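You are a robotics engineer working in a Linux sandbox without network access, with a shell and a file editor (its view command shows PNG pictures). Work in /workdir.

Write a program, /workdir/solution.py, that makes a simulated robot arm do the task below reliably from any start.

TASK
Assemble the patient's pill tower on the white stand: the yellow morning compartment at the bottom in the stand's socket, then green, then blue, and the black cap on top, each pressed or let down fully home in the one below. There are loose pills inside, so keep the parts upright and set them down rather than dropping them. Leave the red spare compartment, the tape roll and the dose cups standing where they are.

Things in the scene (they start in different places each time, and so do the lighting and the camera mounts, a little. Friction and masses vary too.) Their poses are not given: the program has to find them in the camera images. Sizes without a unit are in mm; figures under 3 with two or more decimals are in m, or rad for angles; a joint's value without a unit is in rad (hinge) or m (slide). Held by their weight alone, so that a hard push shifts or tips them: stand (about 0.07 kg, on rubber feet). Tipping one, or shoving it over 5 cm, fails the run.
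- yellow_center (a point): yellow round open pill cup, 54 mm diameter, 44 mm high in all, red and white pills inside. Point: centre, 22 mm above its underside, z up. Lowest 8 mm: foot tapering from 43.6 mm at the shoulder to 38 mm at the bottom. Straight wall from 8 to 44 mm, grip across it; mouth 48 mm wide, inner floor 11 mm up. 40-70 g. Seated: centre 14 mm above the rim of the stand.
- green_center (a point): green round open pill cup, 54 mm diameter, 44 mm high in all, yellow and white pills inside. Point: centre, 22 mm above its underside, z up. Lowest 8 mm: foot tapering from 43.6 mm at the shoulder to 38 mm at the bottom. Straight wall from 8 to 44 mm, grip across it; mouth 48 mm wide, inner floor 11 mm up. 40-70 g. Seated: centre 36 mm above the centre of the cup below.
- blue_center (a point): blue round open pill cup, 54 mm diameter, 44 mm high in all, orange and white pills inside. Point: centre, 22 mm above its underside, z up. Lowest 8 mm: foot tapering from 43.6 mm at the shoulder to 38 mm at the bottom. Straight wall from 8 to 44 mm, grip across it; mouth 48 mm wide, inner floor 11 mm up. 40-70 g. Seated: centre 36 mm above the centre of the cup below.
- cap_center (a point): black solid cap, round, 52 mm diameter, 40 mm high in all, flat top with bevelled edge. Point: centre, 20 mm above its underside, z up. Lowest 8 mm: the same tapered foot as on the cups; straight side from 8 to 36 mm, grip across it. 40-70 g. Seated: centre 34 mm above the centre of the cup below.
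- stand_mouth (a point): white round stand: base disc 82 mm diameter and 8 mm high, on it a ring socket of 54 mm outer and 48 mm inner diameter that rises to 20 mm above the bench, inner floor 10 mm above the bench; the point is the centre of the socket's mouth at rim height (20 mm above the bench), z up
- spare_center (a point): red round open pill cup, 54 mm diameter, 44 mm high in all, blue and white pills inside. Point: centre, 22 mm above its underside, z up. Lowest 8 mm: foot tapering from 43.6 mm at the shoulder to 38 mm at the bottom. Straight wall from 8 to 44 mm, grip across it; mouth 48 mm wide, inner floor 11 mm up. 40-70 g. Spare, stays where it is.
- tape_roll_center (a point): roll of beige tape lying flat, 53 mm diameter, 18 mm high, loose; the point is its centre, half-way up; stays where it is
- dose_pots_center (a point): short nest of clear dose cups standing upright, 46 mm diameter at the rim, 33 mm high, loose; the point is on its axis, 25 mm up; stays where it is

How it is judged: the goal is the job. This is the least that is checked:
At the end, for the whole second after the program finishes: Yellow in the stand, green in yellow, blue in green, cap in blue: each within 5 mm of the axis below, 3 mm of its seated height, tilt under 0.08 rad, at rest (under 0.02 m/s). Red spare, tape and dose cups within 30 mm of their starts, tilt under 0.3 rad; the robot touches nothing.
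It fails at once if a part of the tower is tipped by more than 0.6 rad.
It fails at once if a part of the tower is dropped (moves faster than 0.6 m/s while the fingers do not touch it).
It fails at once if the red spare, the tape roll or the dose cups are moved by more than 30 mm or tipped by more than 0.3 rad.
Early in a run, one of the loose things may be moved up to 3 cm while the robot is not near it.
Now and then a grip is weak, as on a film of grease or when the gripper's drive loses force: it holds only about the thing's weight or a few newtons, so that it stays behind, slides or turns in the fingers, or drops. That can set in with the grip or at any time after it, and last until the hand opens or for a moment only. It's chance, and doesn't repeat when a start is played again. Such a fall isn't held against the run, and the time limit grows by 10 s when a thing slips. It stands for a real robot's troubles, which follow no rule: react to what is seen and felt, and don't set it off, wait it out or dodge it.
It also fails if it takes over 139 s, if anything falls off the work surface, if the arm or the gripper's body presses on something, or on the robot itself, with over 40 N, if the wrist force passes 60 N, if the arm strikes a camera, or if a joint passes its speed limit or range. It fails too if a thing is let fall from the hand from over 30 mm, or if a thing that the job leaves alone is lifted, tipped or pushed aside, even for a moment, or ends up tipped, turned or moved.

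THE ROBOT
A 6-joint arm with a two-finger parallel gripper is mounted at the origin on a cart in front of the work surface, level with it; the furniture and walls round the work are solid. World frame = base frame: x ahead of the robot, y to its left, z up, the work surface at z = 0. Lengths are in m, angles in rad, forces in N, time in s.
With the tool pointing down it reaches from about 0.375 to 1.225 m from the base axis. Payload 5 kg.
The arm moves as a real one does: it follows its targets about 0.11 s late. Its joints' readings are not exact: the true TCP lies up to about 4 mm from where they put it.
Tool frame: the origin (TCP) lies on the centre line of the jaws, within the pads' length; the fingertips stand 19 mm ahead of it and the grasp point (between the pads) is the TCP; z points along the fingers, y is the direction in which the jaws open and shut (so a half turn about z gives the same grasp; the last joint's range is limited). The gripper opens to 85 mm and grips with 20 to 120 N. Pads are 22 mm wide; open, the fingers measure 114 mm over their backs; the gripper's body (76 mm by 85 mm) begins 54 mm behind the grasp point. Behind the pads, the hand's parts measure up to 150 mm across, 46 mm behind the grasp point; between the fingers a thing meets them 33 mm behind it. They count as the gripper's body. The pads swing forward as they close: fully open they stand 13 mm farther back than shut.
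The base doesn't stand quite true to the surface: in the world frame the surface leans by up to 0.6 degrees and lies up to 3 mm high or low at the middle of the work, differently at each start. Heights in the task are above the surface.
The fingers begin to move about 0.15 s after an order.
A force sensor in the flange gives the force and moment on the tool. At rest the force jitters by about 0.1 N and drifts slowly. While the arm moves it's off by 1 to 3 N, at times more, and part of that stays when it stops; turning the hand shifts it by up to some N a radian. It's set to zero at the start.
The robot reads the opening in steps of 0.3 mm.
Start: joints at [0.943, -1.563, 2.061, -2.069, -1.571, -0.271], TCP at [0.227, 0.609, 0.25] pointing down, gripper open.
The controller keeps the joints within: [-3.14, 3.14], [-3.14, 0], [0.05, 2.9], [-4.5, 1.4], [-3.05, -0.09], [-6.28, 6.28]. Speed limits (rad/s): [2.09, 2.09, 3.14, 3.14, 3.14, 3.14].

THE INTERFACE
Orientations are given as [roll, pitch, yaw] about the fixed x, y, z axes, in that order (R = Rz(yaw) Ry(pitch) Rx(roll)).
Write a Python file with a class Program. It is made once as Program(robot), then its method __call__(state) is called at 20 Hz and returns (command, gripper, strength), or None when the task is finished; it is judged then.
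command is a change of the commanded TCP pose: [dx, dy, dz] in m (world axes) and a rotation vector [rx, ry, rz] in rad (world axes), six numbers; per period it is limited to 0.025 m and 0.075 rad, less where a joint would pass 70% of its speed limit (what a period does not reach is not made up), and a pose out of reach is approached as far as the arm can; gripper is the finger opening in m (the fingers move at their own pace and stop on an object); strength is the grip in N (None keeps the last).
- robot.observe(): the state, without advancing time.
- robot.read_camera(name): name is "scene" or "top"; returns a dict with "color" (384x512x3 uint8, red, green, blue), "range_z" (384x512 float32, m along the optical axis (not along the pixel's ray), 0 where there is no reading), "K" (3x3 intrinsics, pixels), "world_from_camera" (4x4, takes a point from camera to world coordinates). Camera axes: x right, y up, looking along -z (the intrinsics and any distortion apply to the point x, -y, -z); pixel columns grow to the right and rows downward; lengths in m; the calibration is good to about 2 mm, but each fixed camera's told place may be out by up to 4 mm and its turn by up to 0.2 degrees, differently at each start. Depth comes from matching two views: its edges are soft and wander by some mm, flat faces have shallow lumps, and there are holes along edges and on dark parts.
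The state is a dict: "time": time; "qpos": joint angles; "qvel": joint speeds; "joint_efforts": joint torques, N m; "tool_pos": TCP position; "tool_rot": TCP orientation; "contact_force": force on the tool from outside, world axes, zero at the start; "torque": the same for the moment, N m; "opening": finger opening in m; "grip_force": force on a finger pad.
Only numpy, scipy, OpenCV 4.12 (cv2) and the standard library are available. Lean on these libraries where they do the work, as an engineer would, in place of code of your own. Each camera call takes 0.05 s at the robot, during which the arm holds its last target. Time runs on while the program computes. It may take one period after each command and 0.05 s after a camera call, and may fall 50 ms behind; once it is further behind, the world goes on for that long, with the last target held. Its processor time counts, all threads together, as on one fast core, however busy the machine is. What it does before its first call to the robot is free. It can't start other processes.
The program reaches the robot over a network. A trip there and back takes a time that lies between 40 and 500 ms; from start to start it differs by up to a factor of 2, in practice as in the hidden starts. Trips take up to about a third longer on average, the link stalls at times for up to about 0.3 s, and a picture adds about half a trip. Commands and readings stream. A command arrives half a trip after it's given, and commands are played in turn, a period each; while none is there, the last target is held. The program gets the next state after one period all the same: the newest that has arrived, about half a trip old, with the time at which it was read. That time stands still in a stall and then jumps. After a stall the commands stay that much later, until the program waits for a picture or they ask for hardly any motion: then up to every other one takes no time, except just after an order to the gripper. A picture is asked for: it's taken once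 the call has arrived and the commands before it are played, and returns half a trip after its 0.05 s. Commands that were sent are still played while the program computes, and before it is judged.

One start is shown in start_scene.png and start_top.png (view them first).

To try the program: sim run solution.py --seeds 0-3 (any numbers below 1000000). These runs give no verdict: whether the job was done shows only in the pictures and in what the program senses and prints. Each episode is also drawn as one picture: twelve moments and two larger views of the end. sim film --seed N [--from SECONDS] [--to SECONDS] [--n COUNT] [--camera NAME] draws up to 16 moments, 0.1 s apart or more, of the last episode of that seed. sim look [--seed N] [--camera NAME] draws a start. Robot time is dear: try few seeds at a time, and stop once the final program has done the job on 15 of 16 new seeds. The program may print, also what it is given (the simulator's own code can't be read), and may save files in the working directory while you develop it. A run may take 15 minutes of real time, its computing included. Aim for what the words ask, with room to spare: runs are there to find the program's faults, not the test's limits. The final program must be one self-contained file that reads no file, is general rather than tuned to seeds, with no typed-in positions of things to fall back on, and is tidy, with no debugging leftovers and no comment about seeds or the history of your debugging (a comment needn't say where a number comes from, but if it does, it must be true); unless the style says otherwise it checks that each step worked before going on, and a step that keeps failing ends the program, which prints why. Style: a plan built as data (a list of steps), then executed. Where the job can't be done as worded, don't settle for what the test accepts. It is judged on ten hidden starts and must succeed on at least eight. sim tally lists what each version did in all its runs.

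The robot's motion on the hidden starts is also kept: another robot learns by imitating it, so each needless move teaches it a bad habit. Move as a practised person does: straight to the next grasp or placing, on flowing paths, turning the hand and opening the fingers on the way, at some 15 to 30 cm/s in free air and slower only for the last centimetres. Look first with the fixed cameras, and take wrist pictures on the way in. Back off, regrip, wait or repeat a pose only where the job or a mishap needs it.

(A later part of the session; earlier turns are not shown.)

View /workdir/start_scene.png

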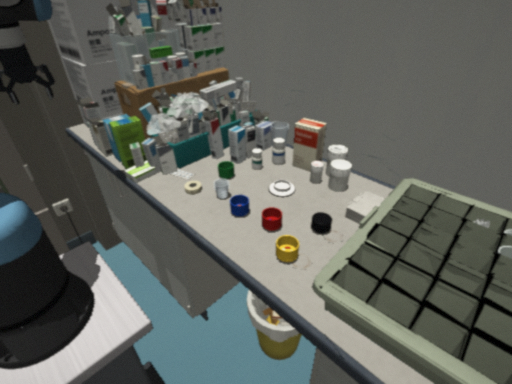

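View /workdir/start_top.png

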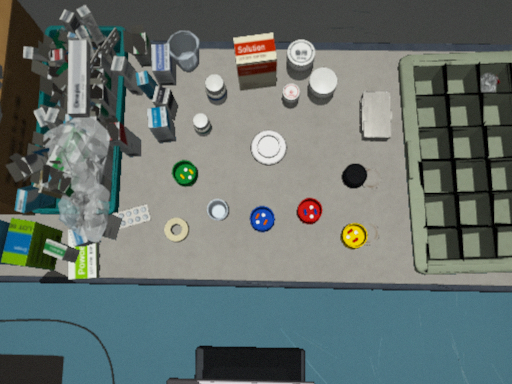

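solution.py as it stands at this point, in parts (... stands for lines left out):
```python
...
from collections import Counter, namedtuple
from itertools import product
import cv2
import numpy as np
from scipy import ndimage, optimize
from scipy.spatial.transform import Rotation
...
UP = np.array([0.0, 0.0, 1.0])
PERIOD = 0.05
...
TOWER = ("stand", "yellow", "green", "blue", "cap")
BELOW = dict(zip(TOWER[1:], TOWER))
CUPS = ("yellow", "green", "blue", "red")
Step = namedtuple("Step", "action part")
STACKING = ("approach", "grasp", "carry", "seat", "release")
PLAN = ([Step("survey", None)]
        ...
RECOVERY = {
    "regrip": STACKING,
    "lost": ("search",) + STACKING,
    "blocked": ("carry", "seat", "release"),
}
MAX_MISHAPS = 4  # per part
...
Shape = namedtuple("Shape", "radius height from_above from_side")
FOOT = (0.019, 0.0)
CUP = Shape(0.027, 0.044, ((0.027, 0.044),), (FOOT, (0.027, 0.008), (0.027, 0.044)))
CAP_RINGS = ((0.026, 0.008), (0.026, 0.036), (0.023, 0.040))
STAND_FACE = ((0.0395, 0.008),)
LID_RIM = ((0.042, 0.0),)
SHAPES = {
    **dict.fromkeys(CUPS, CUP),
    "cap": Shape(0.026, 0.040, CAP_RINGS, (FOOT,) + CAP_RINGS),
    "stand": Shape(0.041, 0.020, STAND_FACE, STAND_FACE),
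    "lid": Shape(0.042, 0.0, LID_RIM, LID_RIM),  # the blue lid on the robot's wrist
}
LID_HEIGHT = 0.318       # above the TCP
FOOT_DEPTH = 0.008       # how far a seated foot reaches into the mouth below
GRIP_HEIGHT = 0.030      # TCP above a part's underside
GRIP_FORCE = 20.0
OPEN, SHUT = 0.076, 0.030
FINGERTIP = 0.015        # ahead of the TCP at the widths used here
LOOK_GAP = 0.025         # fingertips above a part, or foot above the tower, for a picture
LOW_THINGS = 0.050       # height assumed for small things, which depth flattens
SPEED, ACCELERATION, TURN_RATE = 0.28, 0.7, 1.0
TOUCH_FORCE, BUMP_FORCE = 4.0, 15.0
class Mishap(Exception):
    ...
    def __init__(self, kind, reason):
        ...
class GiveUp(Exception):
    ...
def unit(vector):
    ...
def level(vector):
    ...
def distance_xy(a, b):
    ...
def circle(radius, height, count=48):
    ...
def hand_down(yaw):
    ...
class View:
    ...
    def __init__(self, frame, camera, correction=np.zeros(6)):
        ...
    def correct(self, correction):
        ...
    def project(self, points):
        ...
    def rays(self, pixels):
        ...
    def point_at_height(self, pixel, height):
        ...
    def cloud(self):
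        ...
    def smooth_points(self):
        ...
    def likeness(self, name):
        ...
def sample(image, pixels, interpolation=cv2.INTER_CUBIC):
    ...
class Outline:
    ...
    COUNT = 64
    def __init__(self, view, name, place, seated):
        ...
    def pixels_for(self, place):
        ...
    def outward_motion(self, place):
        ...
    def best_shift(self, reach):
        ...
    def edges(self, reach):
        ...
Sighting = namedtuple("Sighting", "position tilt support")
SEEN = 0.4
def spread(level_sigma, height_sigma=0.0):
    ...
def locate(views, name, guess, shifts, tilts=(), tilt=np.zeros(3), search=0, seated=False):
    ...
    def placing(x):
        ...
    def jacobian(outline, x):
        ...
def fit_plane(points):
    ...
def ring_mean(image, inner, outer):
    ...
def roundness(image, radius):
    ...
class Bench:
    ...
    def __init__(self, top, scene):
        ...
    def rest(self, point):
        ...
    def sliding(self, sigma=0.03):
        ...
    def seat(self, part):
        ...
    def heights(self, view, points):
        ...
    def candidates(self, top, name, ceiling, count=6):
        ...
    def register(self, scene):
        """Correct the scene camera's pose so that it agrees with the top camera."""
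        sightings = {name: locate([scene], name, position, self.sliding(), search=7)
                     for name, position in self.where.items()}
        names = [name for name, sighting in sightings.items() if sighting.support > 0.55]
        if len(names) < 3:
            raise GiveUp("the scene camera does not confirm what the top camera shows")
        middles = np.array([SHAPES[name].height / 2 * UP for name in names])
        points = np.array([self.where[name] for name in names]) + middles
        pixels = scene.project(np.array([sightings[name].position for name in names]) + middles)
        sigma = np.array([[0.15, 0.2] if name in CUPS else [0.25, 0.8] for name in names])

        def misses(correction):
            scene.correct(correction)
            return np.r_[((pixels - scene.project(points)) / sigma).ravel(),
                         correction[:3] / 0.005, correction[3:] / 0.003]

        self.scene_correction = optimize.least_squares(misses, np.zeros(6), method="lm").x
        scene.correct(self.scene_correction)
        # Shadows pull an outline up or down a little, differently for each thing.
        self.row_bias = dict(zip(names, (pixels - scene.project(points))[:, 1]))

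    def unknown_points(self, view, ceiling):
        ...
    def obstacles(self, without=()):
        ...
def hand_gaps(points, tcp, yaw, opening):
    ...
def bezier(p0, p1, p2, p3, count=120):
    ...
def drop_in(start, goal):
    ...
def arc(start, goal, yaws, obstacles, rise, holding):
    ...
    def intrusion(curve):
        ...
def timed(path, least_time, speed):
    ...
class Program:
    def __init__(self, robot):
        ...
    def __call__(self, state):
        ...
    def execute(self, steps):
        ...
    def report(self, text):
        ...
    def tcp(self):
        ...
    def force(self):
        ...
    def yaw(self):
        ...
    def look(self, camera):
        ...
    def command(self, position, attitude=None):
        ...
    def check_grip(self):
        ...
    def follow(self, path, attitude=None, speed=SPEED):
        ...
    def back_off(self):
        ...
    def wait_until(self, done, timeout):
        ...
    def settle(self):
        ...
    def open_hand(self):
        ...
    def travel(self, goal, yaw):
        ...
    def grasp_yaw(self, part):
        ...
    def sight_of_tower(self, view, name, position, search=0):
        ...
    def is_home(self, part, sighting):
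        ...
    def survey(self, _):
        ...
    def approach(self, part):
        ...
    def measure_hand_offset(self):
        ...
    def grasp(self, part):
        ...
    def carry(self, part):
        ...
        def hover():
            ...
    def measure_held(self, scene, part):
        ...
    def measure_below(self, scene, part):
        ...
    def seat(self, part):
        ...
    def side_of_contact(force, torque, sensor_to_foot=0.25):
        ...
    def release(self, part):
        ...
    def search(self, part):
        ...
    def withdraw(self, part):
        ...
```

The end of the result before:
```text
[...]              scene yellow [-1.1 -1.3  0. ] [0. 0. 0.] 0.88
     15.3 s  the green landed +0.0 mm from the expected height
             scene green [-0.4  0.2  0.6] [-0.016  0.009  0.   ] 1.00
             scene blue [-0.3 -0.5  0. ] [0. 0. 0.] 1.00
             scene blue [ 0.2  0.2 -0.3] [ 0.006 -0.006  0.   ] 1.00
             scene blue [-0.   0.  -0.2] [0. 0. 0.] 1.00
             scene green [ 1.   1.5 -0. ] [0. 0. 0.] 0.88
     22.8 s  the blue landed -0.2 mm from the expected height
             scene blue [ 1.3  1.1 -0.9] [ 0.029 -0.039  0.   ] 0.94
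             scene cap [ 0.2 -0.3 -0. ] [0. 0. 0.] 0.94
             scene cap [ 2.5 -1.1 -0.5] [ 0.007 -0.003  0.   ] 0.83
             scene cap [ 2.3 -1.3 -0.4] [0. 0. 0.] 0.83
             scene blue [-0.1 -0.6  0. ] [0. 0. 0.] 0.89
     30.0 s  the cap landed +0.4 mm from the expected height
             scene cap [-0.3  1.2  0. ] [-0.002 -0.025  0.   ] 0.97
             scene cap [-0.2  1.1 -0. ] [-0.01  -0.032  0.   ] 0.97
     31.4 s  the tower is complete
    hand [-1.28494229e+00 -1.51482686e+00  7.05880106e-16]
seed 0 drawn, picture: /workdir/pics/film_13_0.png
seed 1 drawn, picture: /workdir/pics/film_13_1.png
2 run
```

```bash
cd /workdir; cat > sheet.py <<'E'
import solution as S,pickle,glob,sys,cv2,numpy as np
rows=[]
for i in sys.argv[1:]:
    fr,log,b=pickle.load(open(glob.glob('data/r_*%s.pkl'%i)[0],'rb'));t=[]
    for n,f,st in fr[2:16]:
        if n=='top':c=S.View(f,n).project(st['tool_pos']+S.UP*.318).astype(int)-32
        else:c=S.View(f,n).project(st['tool_pos']-S.UP*.02).astype(int)-32
        im=cv2.resize(f['color'][c[1]:c[1]+64,c[0]:c[0]+64,::-1],None,fx=4.5,fy=4.5,interpolation=cv2.INTER_CUBIC);cv2.putText(im,'%.1f'%st['time'],(5,20),0,.7,(255,0,255),2);t.append(im)
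    t+=[t[0]*0]*(14-len(t));rows+=[np.hstack(t[:7]),np.hstack(t[7:])]
cv2.imwrite('h.png',np.vstack(rows))
E
python3 sheet.py 182247 360222
```

View /workdir/h.png

View /workdir/pics/film_13_0.png

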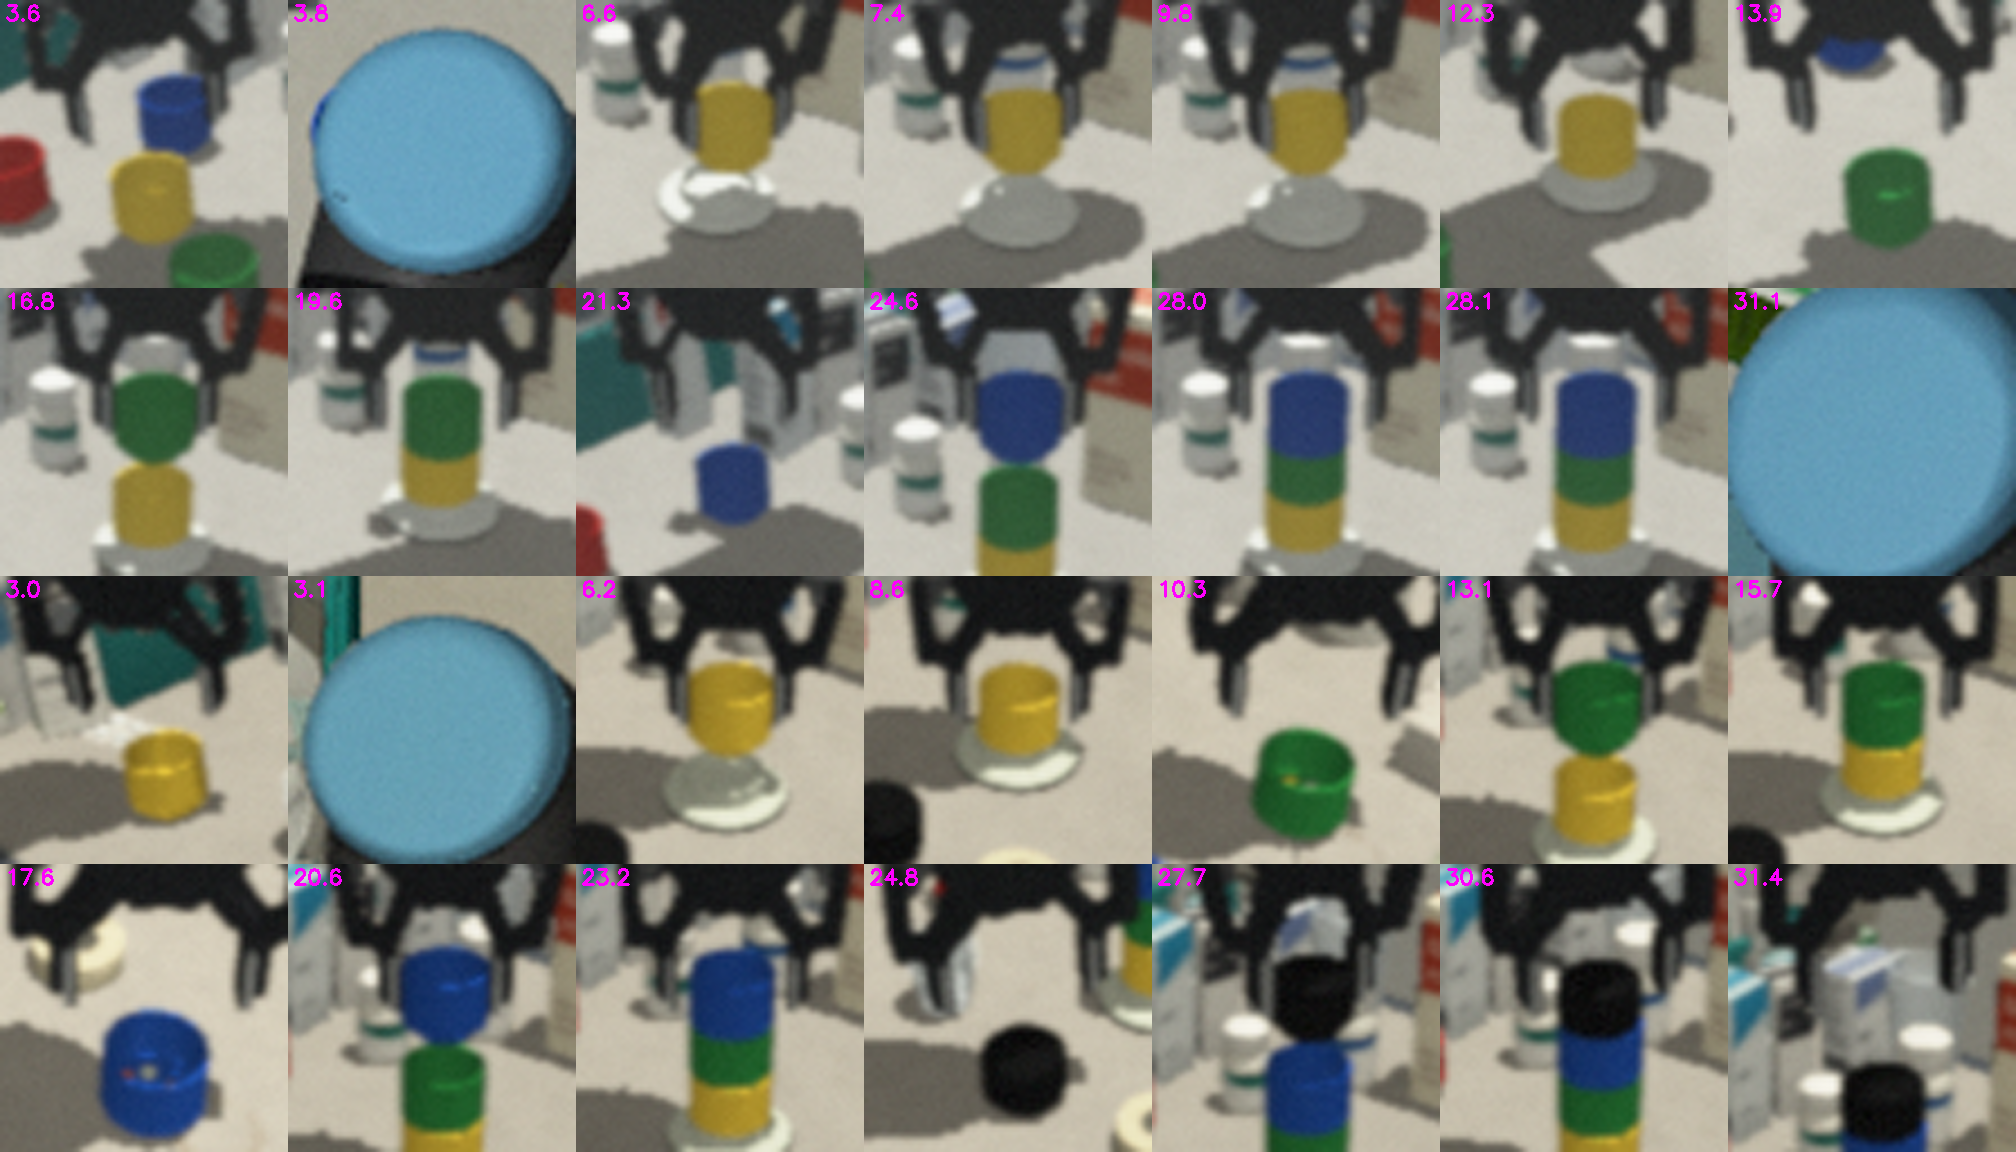

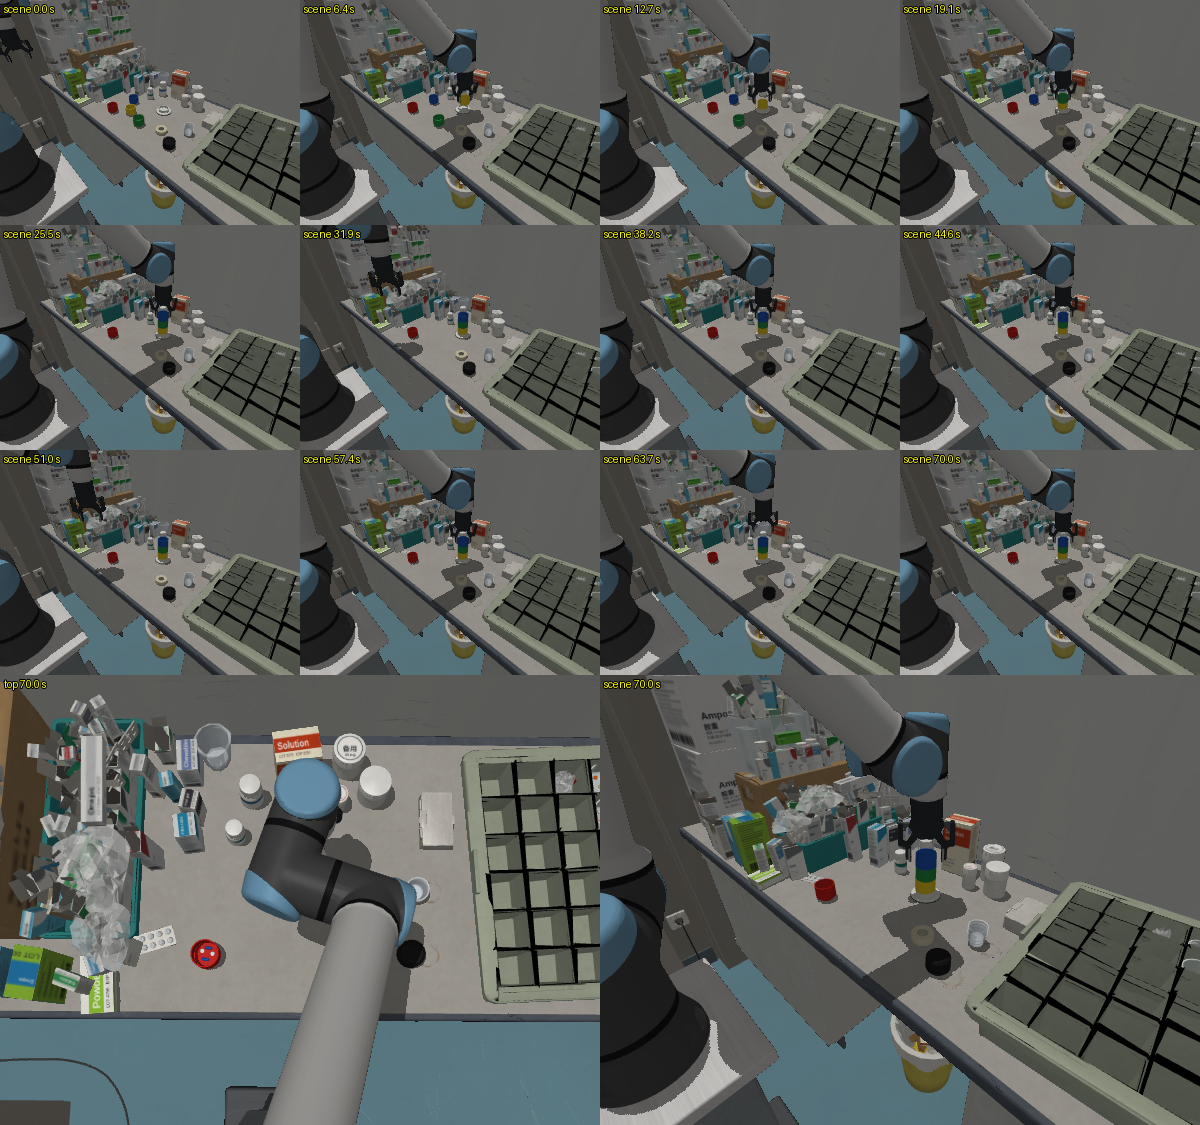

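```bash
cd /workdir; cat > ov.py <<'E'
import solution as S,pickle,glob,sys,cv2,numpy as np
np.set_printoptions(precision=2,suppress=True,linewidth=200)
fr,log,b=pickle.load(open(glob.glob('data/r_*182247.pkl')[0],'rb'))
def V(i):
    n,f,st=fr[i];v=S.View(f,n)
    if n=='scene':v.correct(b['scene_correction']);v.row_bias=b['row_bias']
    return v,st
T=[]
for i,n,se in((2,'yellow',0),(4,'yellow',0),(5,'yellow',0),(7,'yellow',1),(9,'green',0),(10,'green',1),(12,'blue',0),(13,'blue',1)):
    v,st=V(i);g=st['tool_pos']+[.005,-.002,-.03-(.054 if i==2 else 0)]
    r=S.locate([v],n,g,S.spread(.005,.005),search=4,seated=se);o=S.Outline(v,n,lambda x:x+r.position,se);e,ok=o.edges(2)
    print(i,n,e[::3])
    c=o.pixels.mean(0).astype(int)-18;im=cv2.resize(v.rgb[c[1]:c[1]+36,c[0]:c[0]+36,::-1],None,fx=13,fy=13,interpolation=cv2.INTER_NEAREST)
    for p,q,k in zip(o.pixels,o.pixels+o.normals*e[:,None],ok):
        cv2.circle(im,tuple(((p-c+.5)*13).astype(int)),2,(255,255,255),-1);cv2.circle(im,tuple(((q-c+.5)*13).astype(int)),2,(255,0,255) if k else (0,0,255),-1)
    T.append(im)
cv2.imwrite('h.png',np.vstack([np.hstack(T[:4]),np.hstack(T[4:])]))
for i in(0,3,15):
    v,st=V(i);print(S.locate([v],'stand',np.array([.661,-.052,.003]),S.spread(.03),search=14))
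print(b['where'])
for l in log:
    if 4.4<l['time']<5.4:print(round(l['time'],2),l['tool_pos']*1e3,l['contact_force'],l['torque'],round(l['opening']*1e3,1),round(l['grip_force'],1))
E
python3 ov.py
cat > cal.py <<'E'
import pickle,time
exec(open('/workdir/solution.py').read())
_P=Program
class Program(_P):
    def execute(s,steps):
        s.survey(None);out=[];names=('yellow','green','blue')
        for n in names:
            p=s.bench.where[n];s.opening=.085
            yield from s.travel(p+UP*.085,0.6);yield from s.wait_until(lambda:False,.3)
            p=locate([s.look('scene')],n,p,s.bench.sliding(),search=14).position;s.bench.where[n]=p
            t=s.look('top');off=locate([t],'lid',s.tcp+LID_HEIGHT*UP,spread(.01),search=9).position-s.tcp-LID_HEIGHT*UP+[.004,0,0]
            rec=[n,pickle.dumps(t.rgb),t.K,t.told,t.depth,dict(s.state)];out.append(rec)
            yield from s.follow(drop_in(s.target,p-off+UP*.034),speed=.1)
            for yaw in (0.6,0.6+np.pi/2,0.6):
                s.opening=.066;yield from s.follow(np.linspace(s.target,s.target,3),hand_down(yaw))
                s.opening=SHUT;yield from s.wait_until(lambda:False,.6);s.opening=.066;yield from s.wait_until(lambda:False,.5)
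            rec.append(s.tcp)
        yield from s.travel(np.array([.33,.22,.26]),.6);t=s.look('top')
        for r in out:r.append(locate([t],r[0],s.bench.where[r[0]],s.bench.sliding(),search=8));print(r[0],(r[-1].position-r[-2])*1e3,r[-1].support)
        pickle.dump([r[:-1]+[r[-1].position] for r in out],open('/workdir/data/l_%d.pkl'%time.time_ns(),'wb'))
E
sim run cal.py --seeds 3-6
```

View /workdir/h.png

```text
2 yellow [-0.19 -0.11  0.21  0.06 -0.04  0.13 -0.03 -0.33  0.   -0.25 -0.45 -0.08 -0.01 -0.33  0.05  0.01  0.23  0.33 -0.44 -0.53 -0.31 -0.24]
4 yellow [-0.41 -0.28 -0.29 -0.79 -0.66 -0.35 -0.23 -0.4  -0.04  0.17 -0.09 -1.44 -1.51 -1.5  -1.4   0.28  0.01  0.18  0.16 -0.62 -0.49 -0.54]
5 yellow [-0.74 -0.66 -0.66 -0.64 -1.14 -1.   -0.54 -0.65 -0.43 -0.08 -0.34 -1.31 -1.15 -1.04 -0.9  -0.07 -0.59 -0.9  -0.73 -0.62 -0.18 -0.74]
7 yellow [ 0.67 -0.39 -0.34 -0.15 -0.3  -0.43 -0.3  -0.34 -0.25 -0.28 -0.29 -0.31 -0.28 -0.4  -0.45 -0.39 -0.26 -0.38 -0.35 -0.23 -0.45 -0.19]
9 green [-0.16 -0.05 -0.09 -0.33 -0.26 -0.27 -0.05  0.01 -0.15 -0.18 -0.32 -0.37 -0.12 -0.26 -0.36 -0.09  0.03 -0.22  0.17 -0.32 -0.4  -0.1 ]
10 green [-0.53 -0.44 -0.31 -0.17 -0.37 -0.33  0.05  0.04 -0.19 -0.16 -0.51 -0.65 -0.36 -0.53 -0.48 -0.16 -0.2   0.35  0.13 -0.27 -0.54 -0.54]
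12 blue [-0.34 -0.18 -0.19 -0.21 -0.68 -0.41 -0.16 -0.21 -0.19 -0.39 -0.51 -0.73 -0.18 -0.15 -0.31 -0.54 -0.23 -0.06  0.18 -0.47 -0.46 -0.64]
13 blue [-0.54 -0.39 -0.68 -0.6  -0.72 -0.15 -0.12 -0.24 -0.19 -0.19 -0.41 -0.49 -0.71 -0.64 -0.71 -0.42  0.22  0.31  0.48 -0.23 -0.42 -0.7 ]
Sighting(position=array([ 0.66, -0.05,  0.  ]), tilt=array([0., 0., 0.]), support=np.float64(1.0))
Sighting(position=array([ 0.67, -0.04,  0.  ]), tilt=array([0., 0., 0.]), support=np.float64(1.0))
Sighting(position=array([ 0.67, -0.04,  0.  ]), tilt=array([0., 0., 0.]), support=np.float64(0.6875))
{'stand': array([ 0.67, -0.04,  0.  ]), 'yellow': array([ 0.67, -0.04,  0.02]), 'green': array([ 0.67, -0.04,  0.05]), 'blue': array([ 0.67, -0.04,  0.09]), 'cap': array([ 0.48, -0.24,  0.  ]), 'red': array([0.48, 0.15, 0.  ])}
4.42 [528.15  61.4   50.84] [0.73 0.24 0.26] [ 0.01 -0.05 -0.01] 75.9 0.0
4.47 [528.1   61.41  45.56] [ 1.52  0.43 -0.98] [ 0.01 -0.06 -0.  ] 75.9 0.0
4.52 [528.01  61.42  41.04] [ 1.51 -0.34 -0.89] [ 0.   -0.04 -0.  ] 75.9 0.0
4.56 [527.93  61.43  38.14] [ 2.18  0.62 -1.08] [ 0.01 -0.05 -0.01] 75.9 0.0
4.6 [527.91  61.43  36.19] [ 1.96  0.08 -0.48] [ 0.01 -0.05 -0.01] 75.9 0.0
4.67 [527.91  61.43  34.47] [ 1.37 -1.03 -0.67] [ 0.02 -0.05 -0.01] 75.9 0.0
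4.72 [527.95  61.43  33.99] [ 1.37 -0.26  0.16] [ 0.01 -0.05 -0.  ] 75.9 0.0
4.77 [528.    61.42  33.82] [ 1.22 -0.57 -0.13] [ 0.01 -0.06 -0.  ] 74.5 0.0
4.81 [528.04  61.42  33.77] [ 1.23 -0.59  0.14] [ 0.   -0.05 -0.  ] 69.1 0.0
4.87 [528.05  61.42  33.75] [ 0.89 -0.11  0.18] [ 0.06  0.01 -0.01] 60.9 0.0
4.91 [528.05  61.42  33.74] [ 1.32  0.13 -0.09] [ 0.11  0.07 -0.01] 54.7 0.1
4.97 [528.25  61.38  33.89] [0.68 0.2  3.  ] [ 0.15  0.25 -0.  ] 52.2 21.2
5.01 [528.25  61.39  33.89] [ 0.97 -0.2   3.29] [ 0.07  0.11 -0.  ] 52.2 21.2
5.06 [528.24  61.39  33.89] [ 0.86 -0.01  3.04] [ 0.08  0.13 -0.01] 52.2 21.2
5.12 [528.24  61.39  33.91] [ 1.39 -0.26  1.76] [ 0.03 -0.08 -0.  ] 52.2 21.0
5.17 [528.12  61.41  34.  ] [ 0.84 -1.12 -1.2 ] [ 0.01 -0.03 -0.01] 52.2 21.1
5.21 [528.    61.43  34.4 ] [ 1.35 -0.73 -1.56] [ 0.   -0.04  0.  ] 52.2 21.1
5.27 [527.9   61.44  36.04] [ 2.01 -1.19 -1.62] [ 0.   -0.04 -0.02] 52.2 21.1
5.32 [527.86  61.44  38.72] [ 1.75 -0.49 -2.85] [ 0.01 -0.06 -0.01] 52.2 21.1
5.36 [527.93  61.4   41.74] [ 1.26  0.08 -0.98] [ 0.03 -0.03 -0.01] 52.2 21.1
seed 3: ran (39.41 s, 0.17 s of it while the program computed)
  peaks (forces smoothed over 0.04 s; joint_speed as a share of its limit): {'wrist_N': 8.61, 'joint_speed': 0.31}
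  printed:
    yellow [  1.85199563  -5.65026049 -33.99020062] 1.0
    green [  0.35377778  -6.49103759 -34.00443392] 1.0
    blue [  1.49311967  -6.01456585 -33.99141166] 1.0
seed 4: ran (39.58 s, 0.16 s of it while the program computed)
  peaks (forces smoothed over 0.04 s; joint_speed as a share of its limit): {'wrist_N': 8.17, 'joint_speed': 0.31}
  printed:
    yellow [ -3.39640263  -1.90685734 -33.99576676] 1.0
    green [ -5.00247446  -1.88765936 -33.9843646 ] 1.0
    blue [ -4.13642304  -2.11335906 -34.01187501] 1.0
seed 5: ran (39.39 s, 0.21 s of it while the program computed)
  peaks (forces smoothed over 0.04 s; joint_speed as a share of its limit): {'wrist_N': 7.13, 'joint_speed': 0.31}
  printed:
    yellow [  1.46154394  -3.39232187 -34.01370109] 0.984375
    green [  0.47529758  -3.22448324 -34.01809832] 0.984375
    blue [ -0.60126218  -3.14383288 -34.02129865] 0.953125
seed 6: ran (40.97 s, 0.16 s of it while the program computed)
  peaks (forces smoothed over 0.04 s; joint_speed as a share of its limit): {'wrist_N': 8.05, 'joint_speed': 0.34}
  printed:
    yellow [  2.32275084  -4.22546402 -34.00030952] 1.0
    green [  3.26316908  -3.18901703 -34.03308586] 1.0
    blue [  1.38651219  -4.97698757 -34.00009298] 1.0
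seed 3 drawn, picture: /workdir/pics/film_17_3.png
seed 4 drawn, picture: /workdir/pics/film_17_4.png
seed 5 drawn, picture: /workdir/pics/film_17_5.png
seed 6 drawn, picture: /workdir/pics/film_17_6.png
4 run
```

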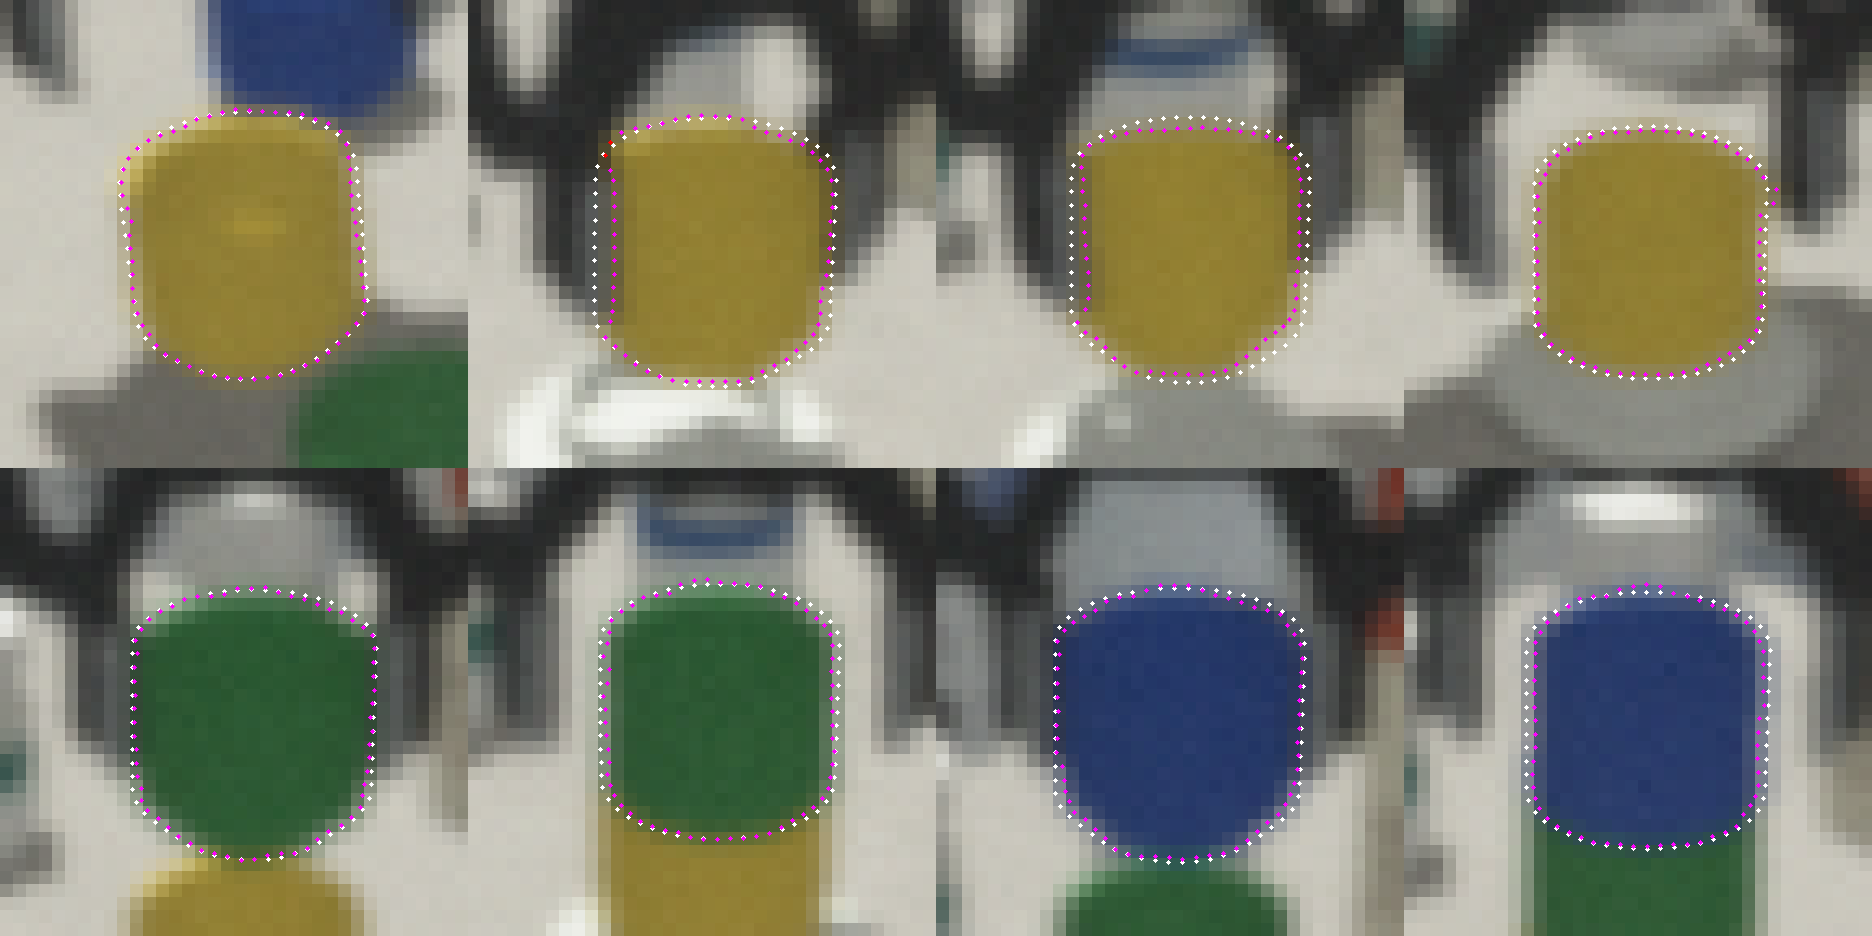

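```bash
cd /workdir; cat > lid.py <<'E'
import solution as S,pickle,glob,numpy as np
from scipy.optimize import least_squares
np.set_printoptions(precision=1,suppress=True,linewidth=200)
R=[]
for f in sorted(glob.glob('data/l_*')):
    for n,rgb,K,T,d,st,tcp,pos in pickle.load(open(f,'rb')):
        v=S.View(dict(color=pickle.loads(rgb),K=K,world_from_camera=T,range_z=d),'top');g=st['tool_pos']+S.UP*.318
        r=S.locate([v],'lid',g,S.spread(.01),search=9);R.append((v,v.project(r.position),st,(pos-tcp)[:2]));print(n,st['tool_pos']*1e3,(r.position-g)[:2]*1e3,(pos-tcp)[:2]*1e3,r.support,st['qpos'][0])
def res(x,fix):
    o=[]
    for v,uv,st,tr in R:
        q=st['qpos'][0];p=v.point_at_height(uv,st['tool_pos'][2]+x[0])[:2]-st['tool_pos'][:2]
        o.append(p+x[1]*np.array([np.cos(q),np.sin(q)])+x[2]*fix*np.array([-np.sin(q),np.cos(q)])-tr)
    return np.ravel(o)
for fix in(1,0):
    r=least_squares(res,[.318,0,0],args=(fix,));print(r.x*1e3,r.fun*1e3)
E
python3 lid.py
cat > gam.py <<'E'
import solution as S,pickle,glob,numpy as np,cv2
np.set_printoptions(precision=3,suppress=True,linewidth=200)
def mk(G,wb):
    def lk(self,name):
        if name not in self._likeness:
            x=(self.rgb/np.float32(255))**np.float32(G);m=np.median(x[170:230,200:330].reshape(-1,3),0)
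            x=x/(m if wb else m.mean())*150
            r,g,b=cv2.split(x.astype('f4'))
            self._likeness[name]={'yellow':lambda:np.minimum(r,1.5*g)-b,'green':lambda:g-np.maximum(r,b),'blue':lambda:b-np.maximum(r,g),'red':lambda:r-np.maximum(g,b),'cap':lambda:-np.minimum(np.maximum(np.maximum(r,g),b),150*CL**G),'stand':lambda:(r+g+b)/3}[name]()
        return self._likeness[name]
    return lk
D=[pickle.load(open(f,'rb')) for f in sorted(glob.glob('data/c_*'))]
B=[S.Bench(S.View(d['top'][0],'top'),S.View(d['scene'][0],'scene')) for d in D]
for G,wb,CL in((1,0,.55),(1,1,.8),(1.5,1,.8),(2.2,1,.8),(2.2,1,2)):
    S.View.likeness=mk(G,wb);o={}
    def one(key,v,n,p,se):
        ax=S.unit(np.cross(p-v.origin,S.UP));r=S.locate([v],n,p,S.spread(.0005,.01)+np.outer(ax,ax)*.005,[.2*ax],search=3,seated=se)
        r2=S.locate([v],n,p,S.spread(.005,.005),search=3,seated=se);e,ok=S.Outline(v,n,lambda x:x+r2.position,se).edges(2)
        o.setdefault(key,[]).append((r.tilt@ax,np.median(e),r.support,(r.position-p)[2]*1e3))
    for d,b in zip(D,B):
        v=S.View(d['scene'][1],'scene',b.scene_correction)
        for n in('yellow','green','blue','cap'):one(n,v,n,b.where[n],0)
    for f in sorted(glob.glob('data/r_*'))[:2]:
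        fr,log,b=pickle.load(open(f,'rb'))
        for i,n,se in(((9,'green',0),(12,'blue',0),(7,'yellow',1),(10,'green',1),(13,'blue',1)) if '182247' in f else ((4,'yellow',0),(7,'green',0),(10,'blue',0),(13,'cap',0),(5,'yellow',1),(8,'green',1),(11,'blue',1),(14,'cap',1))):
            v=S.View(fr[i][1],'scene',b['scene_correction']);one('seated' if se else 'held',v,n,fr[i][2]['tool_pos']-[0,0,.03],se)
    print(G,wb,CL)
    for k,x in o.items():print('  ',k.ljust(7),np.mean(x,0),np.std(x,0))
E
python3 gam.py
```

```text
yellow [462.7 147.4  82.8] [-3.1 -3.4] [ 1.9 -5.7] 0.890625 -0.05794066185587736
green [ 518.4 -146.8   83.5] [-3.  -1.6] [ 0.4 -6.5] 0.953125 -0.6047572545919448
blue [610.5 133.2  84.3] [-3.4 -3.5] [ 1.5 -6. ] 0.875 -0.06736377073137105
yellow [607.  140.2  84.6] [-4.6 -2.5] [ 1.5 -3.4] 0.828125 -0.056096418371550785
green [511.9  52.6  84. ] [-4.3 -0.6] [ 0.5 -3.2] 0.875 -0.24255254562417183
blue [ 517.7 -137.4   82.6] [-5.1  0.6] [-0.6 -3.1] 0.96875 -0.5903906285269722
yellow [491.8 -43.2  85.6] [-7.5  1.3] [-3.4 -1.9] 0.9375 -0.4477550613101239
green [ 472.9 -231.8   86.1] [-8.   3.4] [-5.  -1.9] 0.921875 -0.792474559998483
blue [ 514.4 -139.1   85.6] [-8.2  2. ] [-4.1 -2.1] 1.0 -0.5967500791700456
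yellow [494.5 -52.2  86.8] [-2.6 -0.3] [ 2.3 -4.2] 0.890625 -0.46265580447834176
green [471.8 151.8  86.9] [-3. -2.] [ 3.3 -3.2] 0.859375 -0.04748527035532369
blue [ 464.6 -246.5   87. ] [-2.4  0.1] [ 1.4 -5. ] 0.890625 -0.8250707944439424
[318.3   5.7  -1.3] [ 0.6  0.6  0.6  0.6  0.7  0.8 -0.5 -0.7  0.4  0.  -0.5 -0.4  0.5 -0.4  0.1  0.3 -0.1 -0.2 -0.4  0.3 -0.7 -0.4 -0.8  0.1]
[323.8   6.8   0. ] [ 1.   0.7  1.1  1.6  0.2  1.  -1.  -0.6  0.7  0.4 -0.1  0.5  1.3  0.3  1.1  1.6  0.6  0.9  0.2  0.9 -0.3 -0.4  0.1  1.2]
1 0 0.55
   yellow  [ 0.048 -0.138  0.959 -0.071] [0.017 0.07  0.035 0.229]
   green   [ 0.043 -0.139  0.977 -0.184] [0.055 0.108 0.021 0.318]
   blue    [ 0.031 -0.202  0.953 -0.219] [0.022 0.067 0.048 0.23 ]
   cap     [ 0.083 -0.867  0.982 -3.073] [0.063 0.105 0.028 1.095]
   held    [-0.016 -0.352  0.971 -1.502] [0.036 0.194 0.064 1.073]
   seated  [ 0.046 -0.447  0.982 -2.418] [0.048 0.171 0.023 1.83 ]
1 1 0.8
   yellow  [ 0.049 -0.15   0.988 -0.258] [0.015 0.076 0.013 0.178]
   green   [ 0.039 -0.198  0.945  0.015] [0.065 0.085 0.037 0.266]
   blue    [ 0.04  -0.26   0.939 -0.065] [0.022 0.051 0.05  0.238]
   cap     [ 0.083 -0.364  0.945 -3.162] [0.085 0.157 0.055 1.543]
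   held    [-0.009 -0.32   0.974 -1.656] [0.033 0.109 0.058 1.02 ]
   seated  [ 0.048 -0.438  0.984 -2.424] [0.058 0.109 0.022 1.758]
1.5 1 0.8
   yellow  [ 0.008 -0.018  0.99   0.24 ] [0.011 0.043 0.011 0.175]
   green   [-0.001  0.04   0.959  0.293] [0.057 0.066 0.022 0.481]
   blue    [ 0.016 -0.069  0.938  0.253] [0.029 0.034 0.049 0.285]
   cap     [ 0.139 -0.197  0.932 -3.804] [0.1   0.151 0.07  1.536]
   held    [ 0.032 -0.224  0.974 -1.969] [0.038 0.111 0.058 0.947]
   seated  [ 0.022 -0.193  0.987 -2.084] [0.044 0.116 0.021 1.762]
2.2 1 0.8
   yellow  [-0.049  0.129  0.975  0.957] [0.026 0.059 0.031 0.33 ]
   green   [-0.027  0.31   0.955  0.366] [0.052 0.055 0.034 0.803]
   blue    [-0.019  0.159  0.932  0.511] [0.04  0.065 0.051 0.538]
   cap     [ 0.158  0.052  0.895 -4.385] [0.073 0.178 0.104 1.44 ]
   held    [ 0.083 -0.045  0.956 -2.219] [0.062 0.162 0.061 0.894]
   seated  [-0.021  0.081  0.978 -1.612] [0.036 0.177 0.028 1.812]
2.2 1 2
   yellow  [-0.049  0.129  0.975  0.957] [0.026 0.059 0.031 0.33 ]
   green   [-0.027  0.31   0.955  0.366] [0.052 0.055 0.034 0.803]
   blue    [-0.019  0.159  0.932  0.511] [0.04  0.065 0.051 0.538]
   cap     [ 0.093  0.487  0.908 -4.119] [0.091 0.271 0.076 2.092]
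   held    [ 0.083 -0.04   0.953 -2.23 ] [0.061 0.159 0.066 0.902]
   seated  [-0.026  0.087  0.98  -1.593] [0.037 0.167 0.026 1.799]
```

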